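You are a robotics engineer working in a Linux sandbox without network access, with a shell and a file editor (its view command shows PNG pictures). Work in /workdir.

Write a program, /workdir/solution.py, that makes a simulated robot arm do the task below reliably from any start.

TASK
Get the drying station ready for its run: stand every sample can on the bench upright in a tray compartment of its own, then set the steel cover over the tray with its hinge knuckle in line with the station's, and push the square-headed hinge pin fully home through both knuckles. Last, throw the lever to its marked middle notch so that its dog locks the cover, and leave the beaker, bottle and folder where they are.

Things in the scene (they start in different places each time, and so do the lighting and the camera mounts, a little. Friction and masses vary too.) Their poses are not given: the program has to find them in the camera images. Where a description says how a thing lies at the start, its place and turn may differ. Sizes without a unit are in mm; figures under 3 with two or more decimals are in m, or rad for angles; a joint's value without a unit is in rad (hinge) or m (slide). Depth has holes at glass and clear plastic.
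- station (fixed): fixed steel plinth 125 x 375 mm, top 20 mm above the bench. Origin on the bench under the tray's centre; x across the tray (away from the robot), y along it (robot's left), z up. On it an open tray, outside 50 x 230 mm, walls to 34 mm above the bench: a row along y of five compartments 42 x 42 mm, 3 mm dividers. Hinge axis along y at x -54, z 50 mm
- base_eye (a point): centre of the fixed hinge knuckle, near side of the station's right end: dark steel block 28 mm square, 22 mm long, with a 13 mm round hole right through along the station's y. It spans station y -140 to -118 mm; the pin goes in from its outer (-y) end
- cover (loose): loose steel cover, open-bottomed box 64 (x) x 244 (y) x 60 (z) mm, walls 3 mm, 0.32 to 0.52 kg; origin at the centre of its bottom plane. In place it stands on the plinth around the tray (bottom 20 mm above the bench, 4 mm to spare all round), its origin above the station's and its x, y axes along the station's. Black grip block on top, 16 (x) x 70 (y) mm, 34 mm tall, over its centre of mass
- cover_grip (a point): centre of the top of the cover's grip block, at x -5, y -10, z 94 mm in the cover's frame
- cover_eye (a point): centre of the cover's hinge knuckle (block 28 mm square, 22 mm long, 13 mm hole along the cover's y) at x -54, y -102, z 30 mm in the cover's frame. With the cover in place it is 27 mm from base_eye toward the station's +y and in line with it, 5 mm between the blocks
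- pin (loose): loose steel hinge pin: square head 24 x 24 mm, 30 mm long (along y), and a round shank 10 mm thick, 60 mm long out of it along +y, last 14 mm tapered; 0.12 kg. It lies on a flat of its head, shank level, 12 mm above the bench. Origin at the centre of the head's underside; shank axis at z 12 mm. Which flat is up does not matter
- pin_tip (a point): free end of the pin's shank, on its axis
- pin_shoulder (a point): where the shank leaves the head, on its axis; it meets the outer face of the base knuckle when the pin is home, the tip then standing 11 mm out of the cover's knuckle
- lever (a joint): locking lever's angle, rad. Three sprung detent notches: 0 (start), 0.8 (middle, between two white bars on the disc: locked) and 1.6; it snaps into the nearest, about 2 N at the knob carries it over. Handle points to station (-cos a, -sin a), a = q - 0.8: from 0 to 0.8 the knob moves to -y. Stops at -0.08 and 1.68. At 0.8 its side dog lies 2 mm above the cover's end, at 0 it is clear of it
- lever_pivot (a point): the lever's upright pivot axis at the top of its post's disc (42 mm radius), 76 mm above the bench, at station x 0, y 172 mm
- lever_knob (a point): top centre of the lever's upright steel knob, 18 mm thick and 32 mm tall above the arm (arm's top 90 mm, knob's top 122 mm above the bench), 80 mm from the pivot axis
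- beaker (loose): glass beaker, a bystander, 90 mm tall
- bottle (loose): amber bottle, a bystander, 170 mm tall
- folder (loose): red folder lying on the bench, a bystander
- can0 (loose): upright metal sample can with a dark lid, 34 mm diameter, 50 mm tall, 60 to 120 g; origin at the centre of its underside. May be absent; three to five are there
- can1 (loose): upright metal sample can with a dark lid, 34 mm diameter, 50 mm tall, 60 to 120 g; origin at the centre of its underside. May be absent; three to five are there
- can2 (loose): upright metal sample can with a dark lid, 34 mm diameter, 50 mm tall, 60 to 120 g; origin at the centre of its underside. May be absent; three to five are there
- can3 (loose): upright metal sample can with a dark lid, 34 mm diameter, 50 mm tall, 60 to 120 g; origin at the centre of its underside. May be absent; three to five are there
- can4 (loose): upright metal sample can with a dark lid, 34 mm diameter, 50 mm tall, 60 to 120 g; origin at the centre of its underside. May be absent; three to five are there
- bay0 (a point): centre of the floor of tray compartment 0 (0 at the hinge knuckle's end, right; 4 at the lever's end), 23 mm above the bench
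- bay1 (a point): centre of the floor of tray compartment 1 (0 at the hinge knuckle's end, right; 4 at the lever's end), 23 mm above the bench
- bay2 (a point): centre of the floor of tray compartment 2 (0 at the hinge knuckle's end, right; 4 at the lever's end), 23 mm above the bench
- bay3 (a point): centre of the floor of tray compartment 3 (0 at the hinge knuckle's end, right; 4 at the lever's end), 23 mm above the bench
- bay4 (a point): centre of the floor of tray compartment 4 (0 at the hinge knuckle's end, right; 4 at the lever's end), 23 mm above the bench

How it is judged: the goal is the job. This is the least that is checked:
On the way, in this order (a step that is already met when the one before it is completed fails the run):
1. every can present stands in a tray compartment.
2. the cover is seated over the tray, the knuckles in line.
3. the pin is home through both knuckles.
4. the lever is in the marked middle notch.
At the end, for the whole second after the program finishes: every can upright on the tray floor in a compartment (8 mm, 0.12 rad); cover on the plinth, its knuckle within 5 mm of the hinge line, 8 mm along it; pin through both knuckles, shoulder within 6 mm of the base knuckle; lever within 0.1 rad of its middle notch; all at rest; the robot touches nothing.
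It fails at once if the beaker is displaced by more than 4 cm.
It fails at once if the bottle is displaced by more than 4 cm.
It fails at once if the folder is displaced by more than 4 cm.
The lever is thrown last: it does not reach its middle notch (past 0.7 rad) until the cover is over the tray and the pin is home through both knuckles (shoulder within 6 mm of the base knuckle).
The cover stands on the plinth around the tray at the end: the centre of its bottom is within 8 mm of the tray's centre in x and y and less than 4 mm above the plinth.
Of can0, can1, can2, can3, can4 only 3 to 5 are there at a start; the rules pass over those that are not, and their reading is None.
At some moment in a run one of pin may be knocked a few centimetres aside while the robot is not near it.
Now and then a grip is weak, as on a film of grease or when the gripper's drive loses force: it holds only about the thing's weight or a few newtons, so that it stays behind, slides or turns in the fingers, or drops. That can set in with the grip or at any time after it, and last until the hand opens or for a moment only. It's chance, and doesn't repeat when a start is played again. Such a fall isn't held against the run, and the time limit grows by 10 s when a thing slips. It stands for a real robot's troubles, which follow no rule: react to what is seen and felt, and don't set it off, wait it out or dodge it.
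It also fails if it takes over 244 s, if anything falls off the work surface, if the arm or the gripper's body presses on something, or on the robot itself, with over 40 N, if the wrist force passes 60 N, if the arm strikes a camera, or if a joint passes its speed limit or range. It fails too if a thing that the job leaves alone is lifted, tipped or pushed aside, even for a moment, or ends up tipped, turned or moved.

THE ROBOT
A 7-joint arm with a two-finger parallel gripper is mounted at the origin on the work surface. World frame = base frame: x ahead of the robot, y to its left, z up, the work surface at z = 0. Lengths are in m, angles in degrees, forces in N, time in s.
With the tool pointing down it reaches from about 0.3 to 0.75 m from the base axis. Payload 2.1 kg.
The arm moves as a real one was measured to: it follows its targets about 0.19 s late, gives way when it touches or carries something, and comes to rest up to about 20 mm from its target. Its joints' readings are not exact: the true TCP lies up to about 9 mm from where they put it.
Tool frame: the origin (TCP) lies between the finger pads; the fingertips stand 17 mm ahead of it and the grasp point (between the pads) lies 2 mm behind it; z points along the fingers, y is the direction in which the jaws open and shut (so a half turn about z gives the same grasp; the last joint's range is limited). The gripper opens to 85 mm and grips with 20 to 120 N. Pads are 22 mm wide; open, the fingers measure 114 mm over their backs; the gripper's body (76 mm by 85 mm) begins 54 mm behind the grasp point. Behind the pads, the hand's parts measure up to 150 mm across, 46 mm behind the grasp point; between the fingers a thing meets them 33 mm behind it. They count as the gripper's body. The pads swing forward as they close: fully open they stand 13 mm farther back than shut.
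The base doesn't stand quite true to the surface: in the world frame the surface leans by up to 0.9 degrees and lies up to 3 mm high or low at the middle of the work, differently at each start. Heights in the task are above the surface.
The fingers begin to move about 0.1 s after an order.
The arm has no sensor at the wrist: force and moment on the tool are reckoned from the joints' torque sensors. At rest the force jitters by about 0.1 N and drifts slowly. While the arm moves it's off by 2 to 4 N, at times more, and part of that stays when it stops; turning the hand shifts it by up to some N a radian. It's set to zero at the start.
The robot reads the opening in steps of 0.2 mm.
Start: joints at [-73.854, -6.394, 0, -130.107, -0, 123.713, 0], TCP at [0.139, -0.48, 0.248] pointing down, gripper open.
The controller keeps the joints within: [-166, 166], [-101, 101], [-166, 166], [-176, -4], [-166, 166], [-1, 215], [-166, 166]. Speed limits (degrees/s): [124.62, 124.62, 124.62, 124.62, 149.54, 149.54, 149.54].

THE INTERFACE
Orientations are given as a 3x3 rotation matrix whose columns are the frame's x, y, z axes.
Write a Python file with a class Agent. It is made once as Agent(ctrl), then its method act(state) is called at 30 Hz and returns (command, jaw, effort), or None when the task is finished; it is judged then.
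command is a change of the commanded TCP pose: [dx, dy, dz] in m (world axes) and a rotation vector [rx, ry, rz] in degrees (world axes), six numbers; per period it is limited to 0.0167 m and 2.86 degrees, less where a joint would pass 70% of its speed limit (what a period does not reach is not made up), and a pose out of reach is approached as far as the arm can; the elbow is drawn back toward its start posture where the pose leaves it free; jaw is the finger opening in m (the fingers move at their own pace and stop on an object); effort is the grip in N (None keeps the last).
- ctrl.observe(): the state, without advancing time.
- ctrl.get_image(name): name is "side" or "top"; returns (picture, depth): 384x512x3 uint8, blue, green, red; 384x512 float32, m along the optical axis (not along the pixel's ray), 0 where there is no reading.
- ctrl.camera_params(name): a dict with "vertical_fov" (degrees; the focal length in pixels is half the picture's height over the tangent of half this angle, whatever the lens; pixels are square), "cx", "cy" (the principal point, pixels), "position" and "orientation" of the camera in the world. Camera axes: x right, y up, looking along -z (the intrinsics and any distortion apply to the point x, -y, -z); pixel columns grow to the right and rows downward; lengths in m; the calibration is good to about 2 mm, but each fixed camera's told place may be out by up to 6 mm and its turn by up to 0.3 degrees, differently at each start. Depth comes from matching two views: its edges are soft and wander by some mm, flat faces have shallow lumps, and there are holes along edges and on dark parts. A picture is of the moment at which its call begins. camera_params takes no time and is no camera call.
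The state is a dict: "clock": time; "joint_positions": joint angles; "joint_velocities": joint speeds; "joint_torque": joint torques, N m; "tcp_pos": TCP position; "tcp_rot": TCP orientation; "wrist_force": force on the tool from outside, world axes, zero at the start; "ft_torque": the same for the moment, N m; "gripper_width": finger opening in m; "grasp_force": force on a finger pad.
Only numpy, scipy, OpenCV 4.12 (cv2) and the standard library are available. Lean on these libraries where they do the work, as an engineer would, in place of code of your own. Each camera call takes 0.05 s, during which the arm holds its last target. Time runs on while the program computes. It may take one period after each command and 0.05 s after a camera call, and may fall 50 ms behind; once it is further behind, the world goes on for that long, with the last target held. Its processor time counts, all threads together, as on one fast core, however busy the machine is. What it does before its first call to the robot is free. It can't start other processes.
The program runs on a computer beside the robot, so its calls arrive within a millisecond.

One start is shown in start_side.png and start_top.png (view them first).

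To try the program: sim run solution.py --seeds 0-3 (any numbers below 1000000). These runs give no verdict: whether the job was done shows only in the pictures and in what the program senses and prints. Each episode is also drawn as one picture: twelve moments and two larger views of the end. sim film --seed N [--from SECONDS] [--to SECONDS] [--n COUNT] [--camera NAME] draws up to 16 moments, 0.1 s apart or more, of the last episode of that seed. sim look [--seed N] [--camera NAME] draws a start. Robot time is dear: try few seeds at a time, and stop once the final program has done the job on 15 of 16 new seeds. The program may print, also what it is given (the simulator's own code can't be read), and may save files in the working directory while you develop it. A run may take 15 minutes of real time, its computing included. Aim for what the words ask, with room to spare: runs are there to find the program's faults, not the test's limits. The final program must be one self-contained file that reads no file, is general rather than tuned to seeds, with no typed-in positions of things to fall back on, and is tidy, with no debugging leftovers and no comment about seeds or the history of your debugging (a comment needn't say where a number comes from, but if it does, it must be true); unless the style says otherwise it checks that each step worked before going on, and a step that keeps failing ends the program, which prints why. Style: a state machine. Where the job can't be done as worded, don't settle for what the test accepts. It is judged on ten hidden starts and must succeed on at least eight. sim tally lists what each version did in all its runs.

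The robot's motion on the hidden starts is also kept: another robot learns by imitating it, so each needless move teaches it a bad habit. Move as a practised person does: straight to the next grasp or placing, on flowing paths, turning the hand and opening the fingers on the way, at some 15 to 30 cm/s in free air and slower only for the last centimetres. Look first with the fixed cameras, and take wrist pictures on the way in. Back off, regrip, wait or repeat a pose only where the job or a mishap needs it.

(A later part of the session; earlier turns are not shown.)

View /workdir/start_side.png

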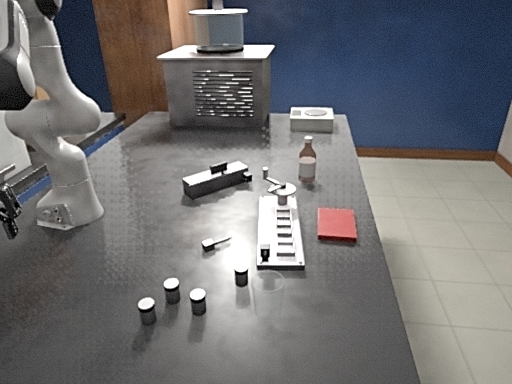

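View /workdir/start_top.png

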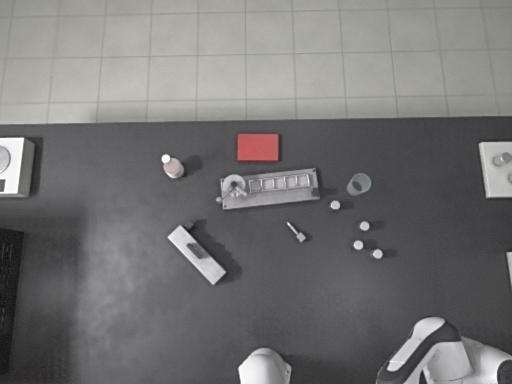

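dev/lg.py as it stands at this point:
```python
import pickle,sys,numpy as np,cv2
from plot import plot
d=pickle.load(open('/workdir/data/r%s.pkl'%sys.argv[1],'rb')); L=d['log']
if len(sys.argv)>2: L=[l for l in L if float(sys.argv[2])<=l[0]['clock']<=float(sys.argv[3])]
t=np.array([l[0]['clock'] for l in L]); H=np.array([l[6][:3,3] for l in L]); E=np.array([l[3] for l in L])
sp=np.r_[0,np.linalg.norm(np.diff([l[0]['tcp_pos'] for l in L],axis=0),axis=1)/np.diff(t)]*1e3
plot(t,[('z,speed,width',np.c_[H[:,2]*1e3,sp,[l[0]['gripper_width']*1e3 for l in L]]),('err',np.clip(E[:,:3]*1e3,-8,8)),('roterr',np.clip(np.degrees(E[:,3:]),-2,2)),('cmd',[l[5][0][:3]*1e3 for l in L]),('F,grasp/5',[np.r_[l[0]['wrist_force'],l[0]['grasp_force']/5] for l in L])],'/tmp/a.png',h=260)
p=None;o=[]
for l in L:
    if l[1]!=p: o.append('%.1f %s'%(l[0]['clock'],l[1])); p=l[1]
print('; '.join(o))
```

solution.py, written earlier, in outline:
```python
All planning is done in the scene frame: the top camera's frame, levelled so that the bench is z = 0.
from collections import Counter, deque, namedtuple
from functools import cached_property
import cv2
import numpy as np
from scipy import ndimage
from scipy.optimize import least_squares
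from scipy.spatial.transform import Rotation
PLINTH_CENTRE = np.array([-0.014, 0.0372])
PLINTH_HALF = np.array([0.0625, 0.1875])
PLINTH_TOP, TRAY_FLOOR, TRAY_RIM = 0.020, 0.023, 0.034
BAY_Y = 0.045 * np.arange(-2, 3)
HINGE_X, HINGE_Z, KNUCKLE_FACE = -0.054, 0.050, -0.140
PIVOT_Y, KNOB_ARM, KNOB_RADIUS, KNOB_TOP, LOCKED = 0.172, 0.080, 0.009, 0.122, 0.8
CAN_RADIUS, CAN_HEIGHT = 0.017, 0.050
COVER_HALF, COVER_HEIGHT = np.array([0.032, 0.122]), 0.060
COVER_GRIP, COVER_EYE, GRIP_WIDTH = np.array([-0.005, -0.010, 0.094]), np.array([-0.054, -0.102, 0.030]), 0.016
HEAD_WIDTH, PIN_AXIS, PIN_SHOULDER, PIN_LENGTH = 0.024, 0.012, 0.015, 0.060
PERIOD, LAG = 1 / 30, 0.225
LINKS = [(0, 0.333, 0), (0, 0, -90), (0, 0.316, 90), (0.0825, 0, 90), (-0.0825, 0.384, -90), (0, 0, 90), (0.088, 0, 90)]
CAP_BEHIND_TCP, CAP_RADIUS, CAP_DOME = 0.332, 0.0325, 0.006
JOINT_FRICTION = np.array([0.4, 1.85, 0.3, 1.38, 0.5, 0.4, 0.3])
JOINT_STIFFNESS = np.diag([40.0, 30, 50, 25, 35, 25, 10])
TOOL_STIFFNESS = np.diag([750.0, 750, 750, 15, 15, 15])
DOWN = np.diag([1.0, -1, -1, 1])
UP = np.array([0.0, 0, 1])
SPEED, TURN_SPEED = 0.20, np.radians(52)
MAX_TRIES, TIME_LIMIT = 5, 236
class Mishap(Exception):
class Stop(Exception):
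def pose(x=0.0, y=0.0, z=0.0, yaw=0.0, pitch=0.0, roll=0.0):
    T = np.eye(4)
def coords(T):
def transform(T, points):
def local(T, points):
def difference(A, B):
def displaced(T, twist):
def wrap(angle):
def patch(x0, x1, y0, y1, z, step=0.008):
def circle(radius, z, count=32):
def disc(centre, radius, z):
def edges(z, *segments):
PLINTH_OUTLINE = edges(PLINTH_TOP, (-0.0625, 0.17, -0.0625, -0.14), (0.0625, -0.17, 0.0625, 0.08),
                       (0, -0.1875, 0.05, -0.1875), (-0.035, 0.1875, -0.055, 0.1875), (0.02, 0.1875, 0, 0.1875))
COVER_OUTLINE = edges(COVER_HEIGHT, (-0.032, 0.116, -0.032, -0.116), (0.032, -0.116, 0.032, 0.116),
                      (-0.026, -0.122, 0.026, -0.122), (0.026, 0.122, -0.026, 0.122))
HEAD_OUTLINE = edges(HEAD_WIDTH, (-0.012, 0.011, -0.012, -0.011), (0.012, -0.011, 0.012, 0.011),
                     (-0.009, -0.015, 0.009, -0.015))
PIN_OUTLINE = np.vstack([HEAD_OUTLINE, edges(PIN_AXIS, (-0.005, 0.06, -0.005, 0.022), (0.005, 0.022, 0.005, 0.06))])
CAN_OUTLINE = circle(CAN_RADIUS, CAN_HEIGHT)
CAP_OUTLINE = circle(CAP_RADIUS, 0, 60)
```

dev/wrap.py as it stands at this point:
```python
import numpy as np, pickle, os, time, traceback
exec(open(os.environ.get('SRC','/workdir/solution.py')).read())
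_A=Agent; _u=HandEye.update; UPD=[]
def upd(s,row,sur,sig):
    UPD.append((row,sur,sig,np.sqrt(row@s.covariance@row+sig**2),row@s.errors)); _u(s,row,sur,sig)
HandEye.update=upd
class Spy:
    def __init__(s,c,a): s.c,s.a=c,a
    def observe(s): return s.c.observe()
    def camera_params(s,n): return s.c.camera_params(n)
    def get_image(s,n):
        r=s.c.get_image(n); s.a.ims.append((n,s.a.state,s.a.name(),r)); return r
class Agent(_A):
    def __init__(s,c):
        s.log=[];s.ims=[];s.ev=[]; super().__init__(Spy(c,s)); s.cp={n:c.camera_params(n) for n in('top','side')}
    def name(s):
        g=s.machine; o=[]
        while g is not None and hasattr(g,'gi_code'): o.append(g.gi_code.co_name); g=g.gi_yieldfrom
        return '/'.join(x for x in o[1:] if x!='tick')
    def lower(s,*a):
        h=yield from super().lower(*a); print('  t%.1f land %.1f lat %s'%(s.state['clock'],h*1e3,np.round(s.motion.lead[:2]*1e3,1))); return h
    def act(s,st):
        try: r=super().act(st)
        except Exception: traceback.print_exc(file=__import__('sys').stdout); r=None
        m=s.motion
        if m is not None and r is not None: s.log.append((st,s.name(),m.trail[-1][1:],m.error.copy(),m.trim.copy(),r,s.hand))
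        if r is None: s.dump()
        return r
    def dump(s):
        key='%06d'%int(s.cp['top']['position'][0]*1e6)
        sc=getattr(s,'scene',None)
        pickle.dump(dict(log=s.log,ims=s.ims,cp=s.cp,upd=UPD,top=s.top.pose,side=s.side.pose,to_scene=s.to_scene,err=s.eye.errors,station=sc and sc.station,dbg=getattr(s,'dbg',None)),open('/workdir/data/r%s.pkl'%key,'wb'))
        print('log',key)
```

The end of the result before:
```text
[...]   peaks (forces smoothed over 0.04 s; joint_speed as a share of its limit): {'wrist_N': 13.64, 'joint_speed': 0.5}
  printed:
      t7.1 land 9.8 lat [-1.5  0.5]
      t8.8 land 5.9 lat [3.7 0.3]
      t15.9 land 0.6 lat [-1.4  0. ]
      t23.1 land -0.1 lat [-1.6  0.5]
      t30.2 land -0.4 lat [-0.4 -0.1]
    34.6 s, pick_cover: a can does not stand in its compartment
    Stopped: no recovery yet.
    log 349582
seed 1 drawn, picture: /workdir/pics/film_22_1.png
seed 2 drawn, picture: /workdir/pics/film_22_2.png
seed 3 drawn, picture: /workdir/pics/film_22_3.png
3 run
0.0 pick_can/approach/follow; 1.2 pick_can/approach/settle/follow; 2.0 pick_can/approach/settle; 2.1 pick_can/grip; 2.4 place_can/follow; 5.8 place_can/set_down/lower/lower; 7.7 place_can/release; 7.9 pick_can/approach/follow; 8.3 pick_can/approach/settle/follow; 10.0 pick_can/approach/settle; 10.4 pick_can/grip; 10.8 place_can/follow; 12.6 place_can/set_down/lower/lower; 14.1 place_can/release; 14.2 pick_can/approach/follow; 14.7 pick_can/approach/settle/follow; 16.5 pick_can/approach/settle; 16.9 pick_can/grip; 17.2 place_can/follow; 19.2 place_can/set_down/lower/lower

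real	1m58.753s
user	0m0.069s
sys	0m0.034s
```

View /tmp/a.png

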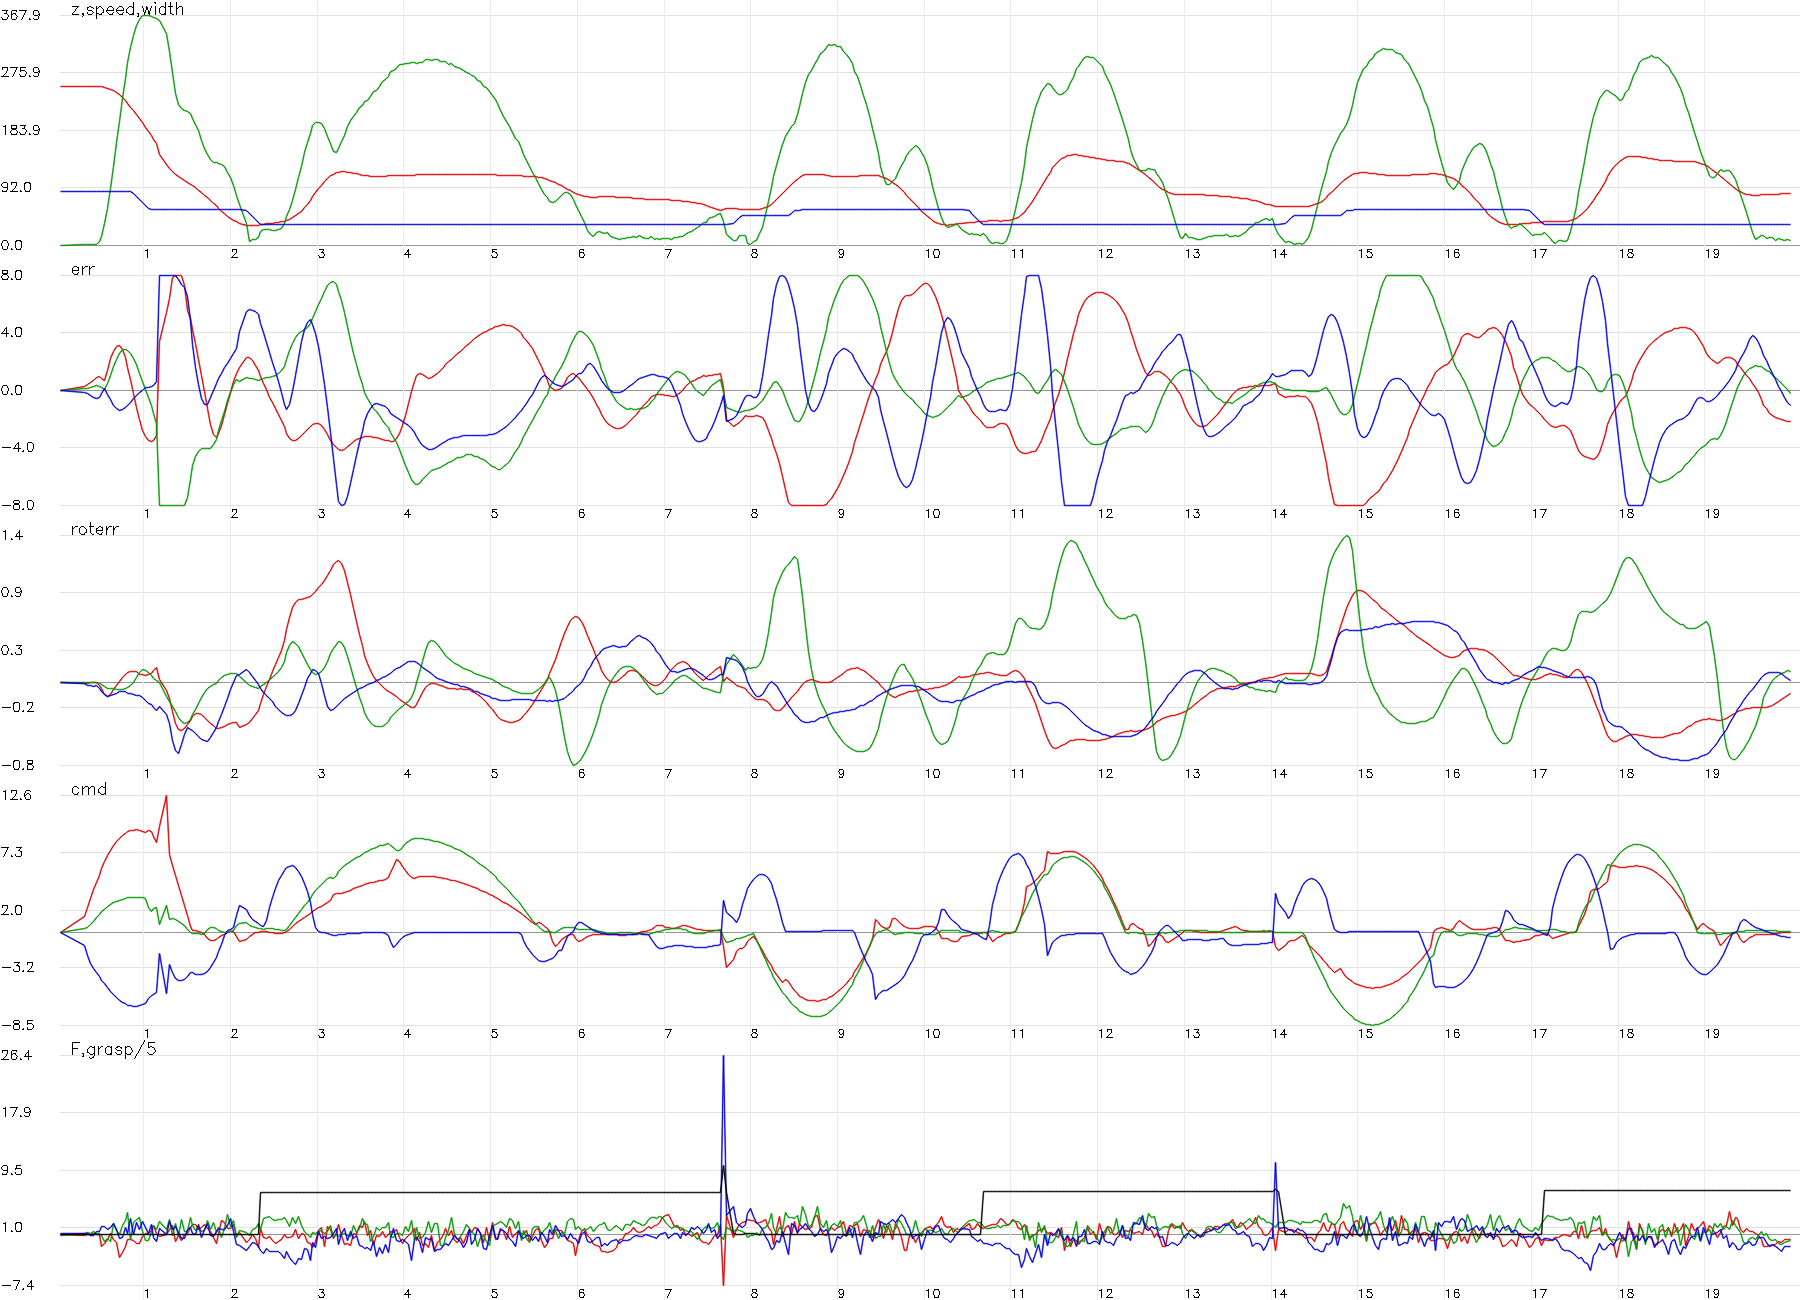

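```bash
cd /workdir; python3 dev/lg.py 353111 27 40; cat > dev/chk.py <<'E'
import sys,pickle; sys.path.insert(0,'/workdir')
from solution import *
np.set_printoptions(precision=1,suppress=True,linewidth=200)
class C:
    def __init__(s,d): s.d=d
    def camera_params(s,n): return s.d['cp'][n]
def crop(cam,im,p,h=40,k=6,pts=None):
    u=cam.project(p).astype(int); o=cv2.resize(cv2.getRectSubPix(im,(2*h+1,2*h+1),tuple(map(float,u))),None,fx=k,fy=k,interpolation=cv2.INTER_CUBIC)
    if pts is not None:
        for q in cam.project(pts): cv2.circle(o,tuple(int(x) for x in (q-u+h+.5)*k),1,(0,0,255),-1)
    return o
if __name__=='__main__':
  out=[]
  for k in sys.argv[1:]:
    d=pickle.load(open('data/r%s.pkl'%k,'rb')); cam=Camera(C(d),'top'); cam.pose=d['top']; S=d['station']; print(k,d['err']*1e3)
    eye=HandEye(); eye.errors=d['err']
    rel=[eye.hand(Reading(st,d['to_scene'])) for n,st,nm,r in d['ims'] if nm=='place_can/release/look']or[eye.hand(Reading(st,d['to_scene'])) for n,st,nm,r in d['ims'] if nm.startswith('place_can/release')]
    n,st,nm,r=[x for x in d['ims'] if x[2].startswith('pick_cover/grip')][0]; v=View(cam,[r]); pts=[]
    for H in rel:
        h=local(S,H[:3,3]); T=S@pose(h[0],h[1],.023); f,sh=v.fit(T,CAN_OUTLINE,(.007,.004,.003)); pts.append(transform(f,CAN_OUTLINE[:,:3]))
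        print('  hand',h*1e3,'can-hand',(local(S,f[:3,3])-h)[:2]*1e3,round(sh,2),'%.1f'%(1e3*v.excess(transform(T,disc((0,0),.008,.05)))))
    o=[crop(cam,r[0],S[:3,3],pts=np.vstack(pts))]
    if d['dbg']:
        a,b,sh=d['dbg']; print('  cover',coords(np.linalg.inv(a)@b)*1e3,sh); r=[x for x in d['ims'] if x[2].startswith('place_cover')][0][3]
        o+=[crop(cam,r[0],b[:3,3]+[0,0,.06],48,5,transform(b,COVER_OUTLINE[::3,:3]))]
    else: o+=[o[0]*0]
    out.append(np.vstack([cv2.resize(x,(600,600)) for x in o]))
  cv2.imwrite('/tmp/b.png',np.hstack(out))
E
python3 dev/chk.py 362029 353111 349582; python3 dev/cap.py 349582 353111 >/tmp/cap.txt; cat /tmp/cap.txt;  python3 dev/chk.py 362029 353111 349582 >/dev/null
```

View /tmp/a.png

View /tmp/b.png

```text
27.0 place_can/set_down/lower/lower; 27.3 place_can/release; 27.4 pick_cover/approach/follow; 30.3 pick_cover/approach/settle/follow; 31.1 pick_cover/approach/settle; 31.5 pick_cover/grip; 31.9 place_cover/follow; 35.8 place_cover/wait; 35.9 place_cover/follow; 36.8 place_cover/set_down/lower/lower; 36.9 place_cover/release
362029 [-4.2  8.8 -6.2  4.7 -0.4 -1.4 -0.4  4.3 -1.   3.2  0.5 -2.9 -0.1]
349582 [ 0.5 -2.3  8.2  0.   0.1 -0.4 -0.7 -3.7 -3.  -6.1  0.7  3.6  0. ]
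1.8  [ 412.3 -417.9  454.5] [-0.9 -5. ] 16.9 0.85
2.7  [ 484.5 -408.4  358.3] [-0.7 -5.1] 17.2 0.68
8.8  [627.7  36.3 385.4] [ 0.5 -4.9] 16.3 1.00
11.7  [ 398.2 -198.1  356.8] [-1.2 -4.9] 15.8 1.00
15.9  [632.4  -7.3 384.2] [ 0.8 -4.9] 16.6 0.98
18.8  [ 533.4 -327.7  357.1] [-0.8 -5.7] 16.9 0.78
23.2  [634.1 -52.  385.6] [ 0.7 -5. ] 12.9 1.00
26.0  [ 603.  -368.1  357.8] [-0.  -5.8] 18.8 0.95
30.2  [635.  -95.8 385.7] [ 0.6 -5.4] 16.5 0.90
33.0  [444.8 225.7 459.1] [ 1.  -4.4] 13.7 1.00
34.2  [429.6 257.  403.2] [ 1.3 -4.5] 16.6 1.00
353111 [ 6.2  1.3  4.3  1.2 -2.2 -1.1 -1.  -0.7 -2.4 -1.5  0.3  0.7  0. ]
1.1  [ 263.7 -448.6  492.2] [ 1.5 -1.7] 10.5 0.97
1.9  [ 354.6 -440.3  363.9] [ 3.6 -1.2] 9.7 0.87
7.1  [698.2 -75.6 383. ] [ 6.3 -1.7] 12.9 0.97
9.8  [ 556.4 -339.6  361.9] [ 5.3 -2.1] 11.6 0.83
13.5  [ 691.9 -116.6  388.2] [ 5.7 -1.3] 9.3 0.93
16.2  [ 454.1 -318.7  361.9] [ 4.1 -1.9] 10.5 0.70
20.0  [ 686.2 -163.8  387.7] [ 5.9 -2.1] 10.7 0.82
23.0  [ 369.8 -301.4  361.8] [ 3.2 -0.4] 10.9 0.83
27.3  [ 680.7 -207.2  387.9] [ 5.9 -1.8] 11.2 0.87
30.3  [523.5 307.6 462.1] [ 7.  -0.4] 11.2 0.93
31.6  [516.5 358.4 407. ] [7.  0.1] 9.4 0.87
35.9  [ 689.9 -124.8  509.5] [ 8.3 -2.4] 9.9 0.67
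36.9  [ 681.5 -129.1  475. ] [ 6.4 -2.3] 10.6 0.88
Traceback (most recent call last):
  File "/workdir/dev/chk.py", line 18, in <module>
    n,st,nm,r=[x for x in d['ims'] if x[2].startswith('pick_cover/grip')][0]; v=View(cam,[r]); pts=[]
              ~~~~~~~~~~~~~~~~~~~~~~~~~~~~~~~~~~~~~~~~~~~~~~~~~~~~~~~~~~~^^^
IndexError: list index out of range
Traceback (most recent call last):
  File "/workdir/dev/chk.py", line 18, in <module>
    n,st,nm,r=[x for x in d['ims'] if x[2].startswith('pick_cover/grip')][0]; v=View(cam,[r]); pts=[]
              ~~~~~~~~~~~~~~~~~~~~~~~~~~~~~~~~~~~~~~~~~~~~~~~~~~~~~~~~~~~^^^
IndexError: list index out of range
```

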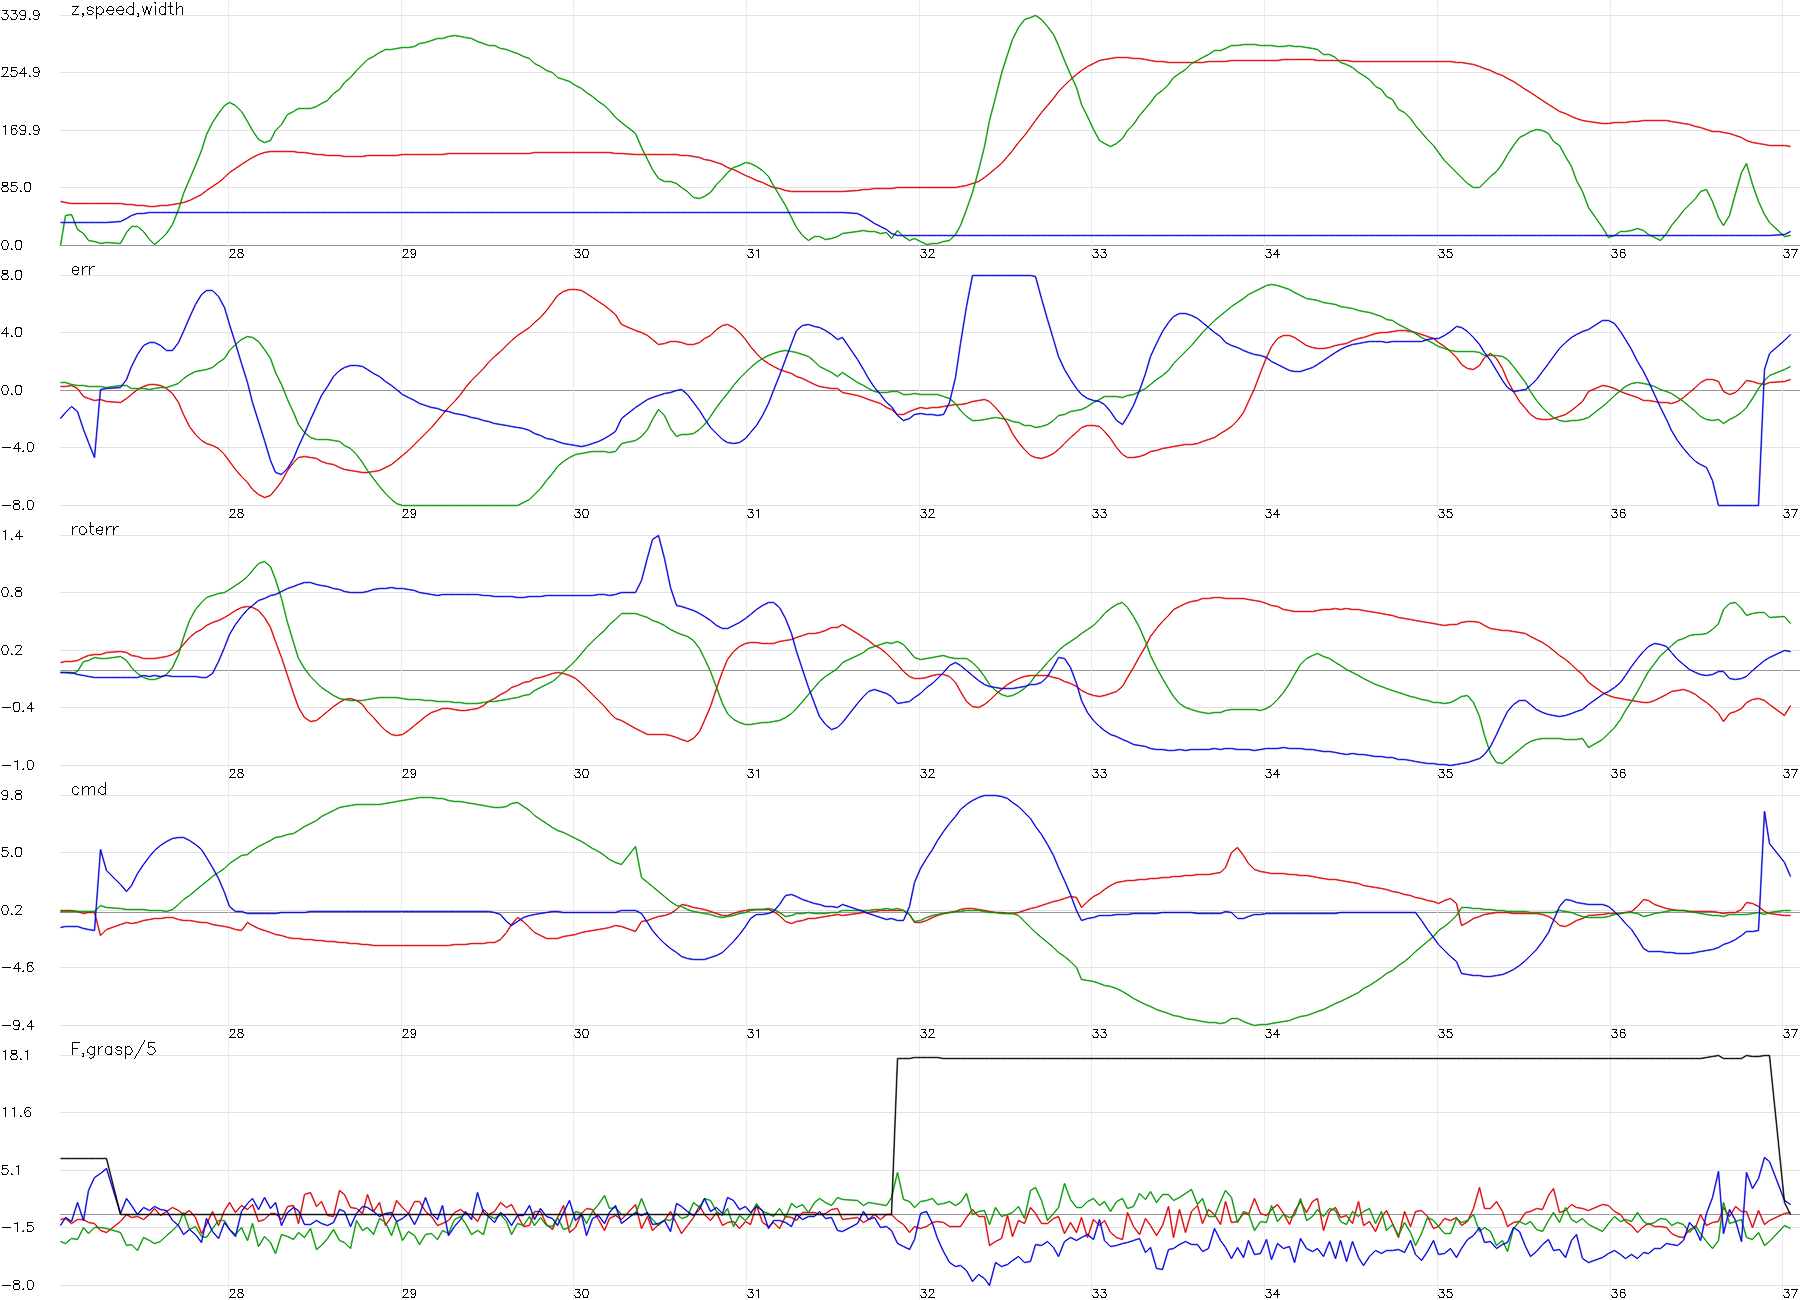

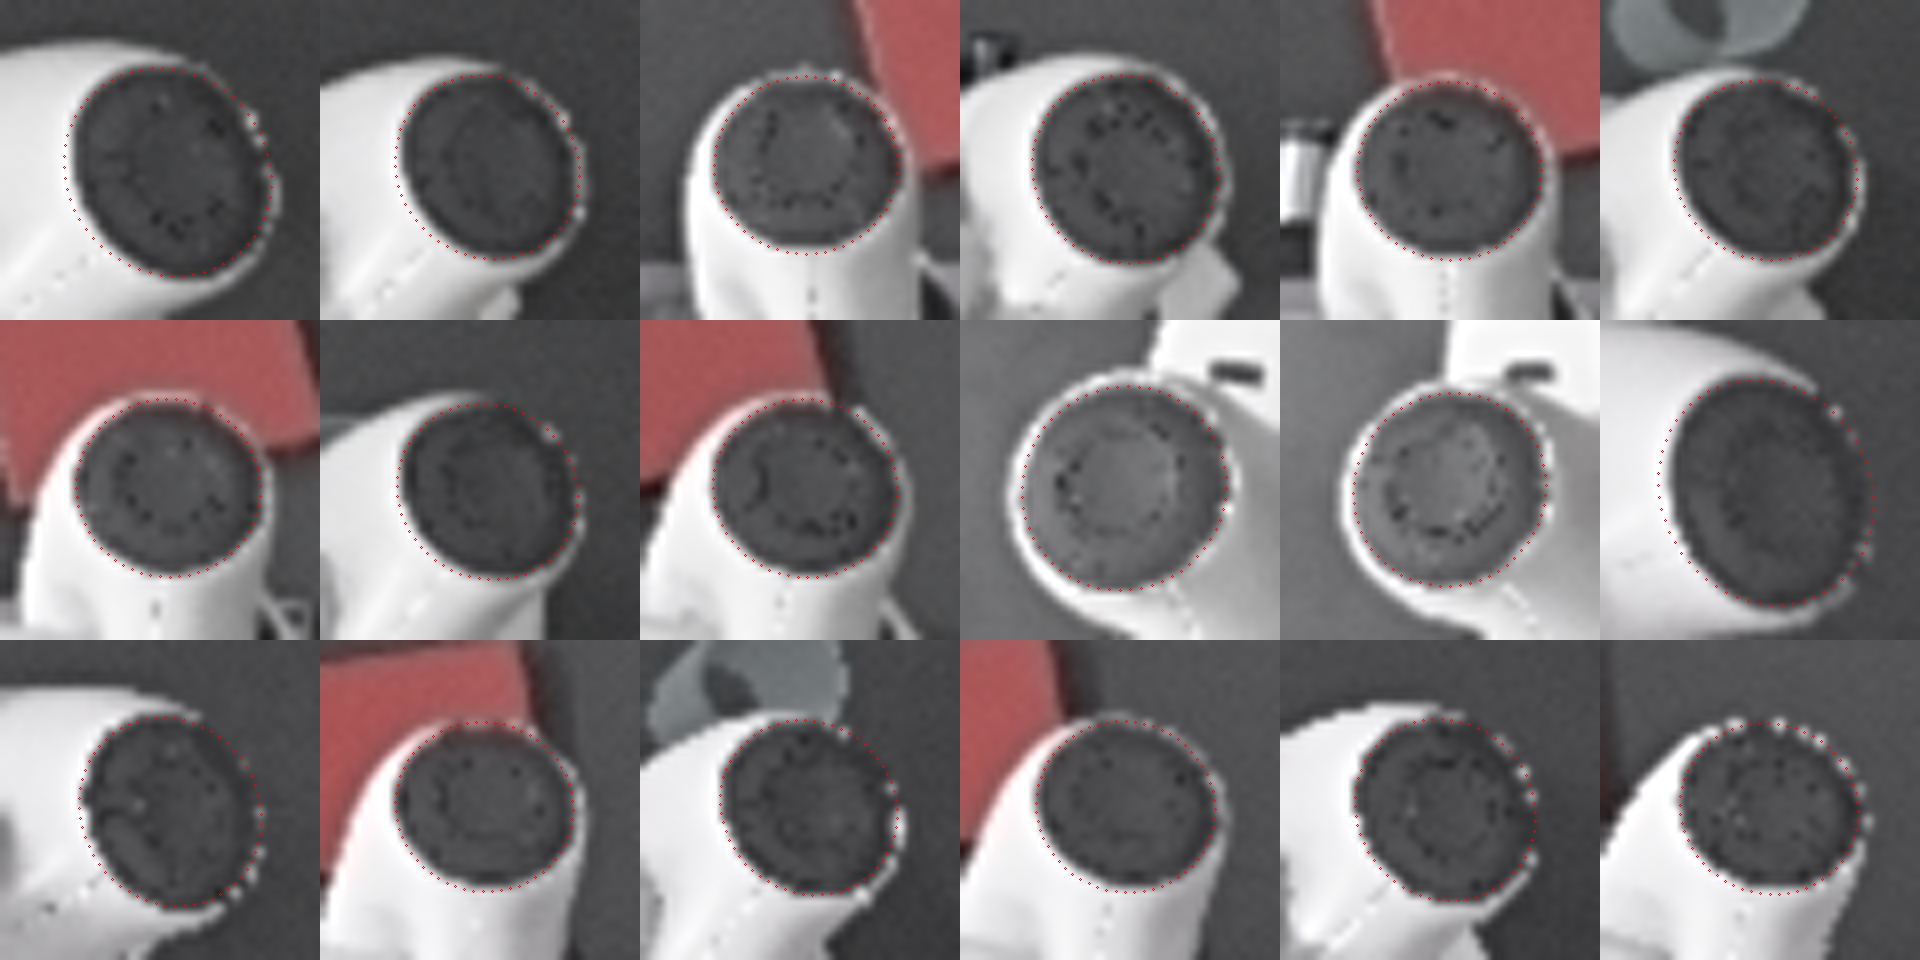

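```bash
cd /workdir; python3 - <<'E'
s=open('dev/chk.py').read()
s=s.replace("""rel=[eye.hand(Reading(st,d['to_scene'])) for n,st,nm,r in d['ims'] if nm=='place_can/release/look']or[""","rel=[")
s=s.replace("""    eye=HandEye()""","""    tt=np.array([l[0]['clock'] for l in d['log']]); d['ims']=[(n,st,d['log'][max(0,np.searchsorted(tt,st['clock'])-1)][1],r) for n,st,nm,r in d['ims']]
    eye=HandEye()""")
open('dev/chk.py','w').write(s)
s=open('dev/wrap.py').read()
s=s.replace("s.a.name(),r","s.a.log[-1][1] if s.a.log else '',r")
open('dev/wrap.py','w').write(s)
E
python3 dev/chk.py 362029 353111 349582
```

View /tmp/b.png

```text
362029 [-4.2  8.8 -6.2  4.7 -0.4 -1.4 -0.4  4.3 -1.   3.2  0.5 -2.9 -0.1]
  hand [ 1.2 46.6 57.6] can-hand [-1.2  1.6] 1.0 -1.8
  hand [-0.5  0.  61.1] can-hand [1.  4.1] 0.62 -2.0
  hand [  0.2 -46.4  60.1] can-hand [0.8 4.3] 0.88 0.9
  hand [ -1.3 -92.   61.7] can-hand [1.1 5.5] 0.69 -5.4
  cover [  0.7   8.9   0.  -19.1   0.    0. ] 0.1377551020408163
353111 [ 6.2  1.3  4.3  1.2 -2.2 -1.1 -1.  -0.7 -2.4 -1.5  0.3  0.7  0. ]
  hand [ 2.9 41.9 55.5] can-hand [-2.6  1.4] 0.78 0.9
  hand [ 0.6 -1.8 60.6] can-hand [-2.5  1.6] 0.97 -3.3
  hand [  0.  -48.5  60.1] can-hand [-2.5  4.1] 0.78 -0.2
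  hand [  0.8 -93.1  60.2] can-hand [-1.1  6.2] 0.91 4.3
  cover [ -2.8  -2.3   0.  -14.9   0.    0. ] 0.08673469387755102
349582 [ 0.5 -2.3  8.2  0.   0.1 -0.4 -0.7 -3.7 -3.  -6.1  0.7  3.6  0. ]
  hand [-7.6 39.8 61.8] can-hand [-3.8  0. ] 0.69 -47.0
  hand [ 1.6 -3.8 60.6] can-hand [-4.6  5.2] 0.97 -2.7
  hand [  2.2 -49.3  62. ] can-hand [-3.7  1.3] 0.84 -0.8
  hand [  1.  -93.2  62.1] can-hand [-4.1  2.2] 0.75 -4.3
```

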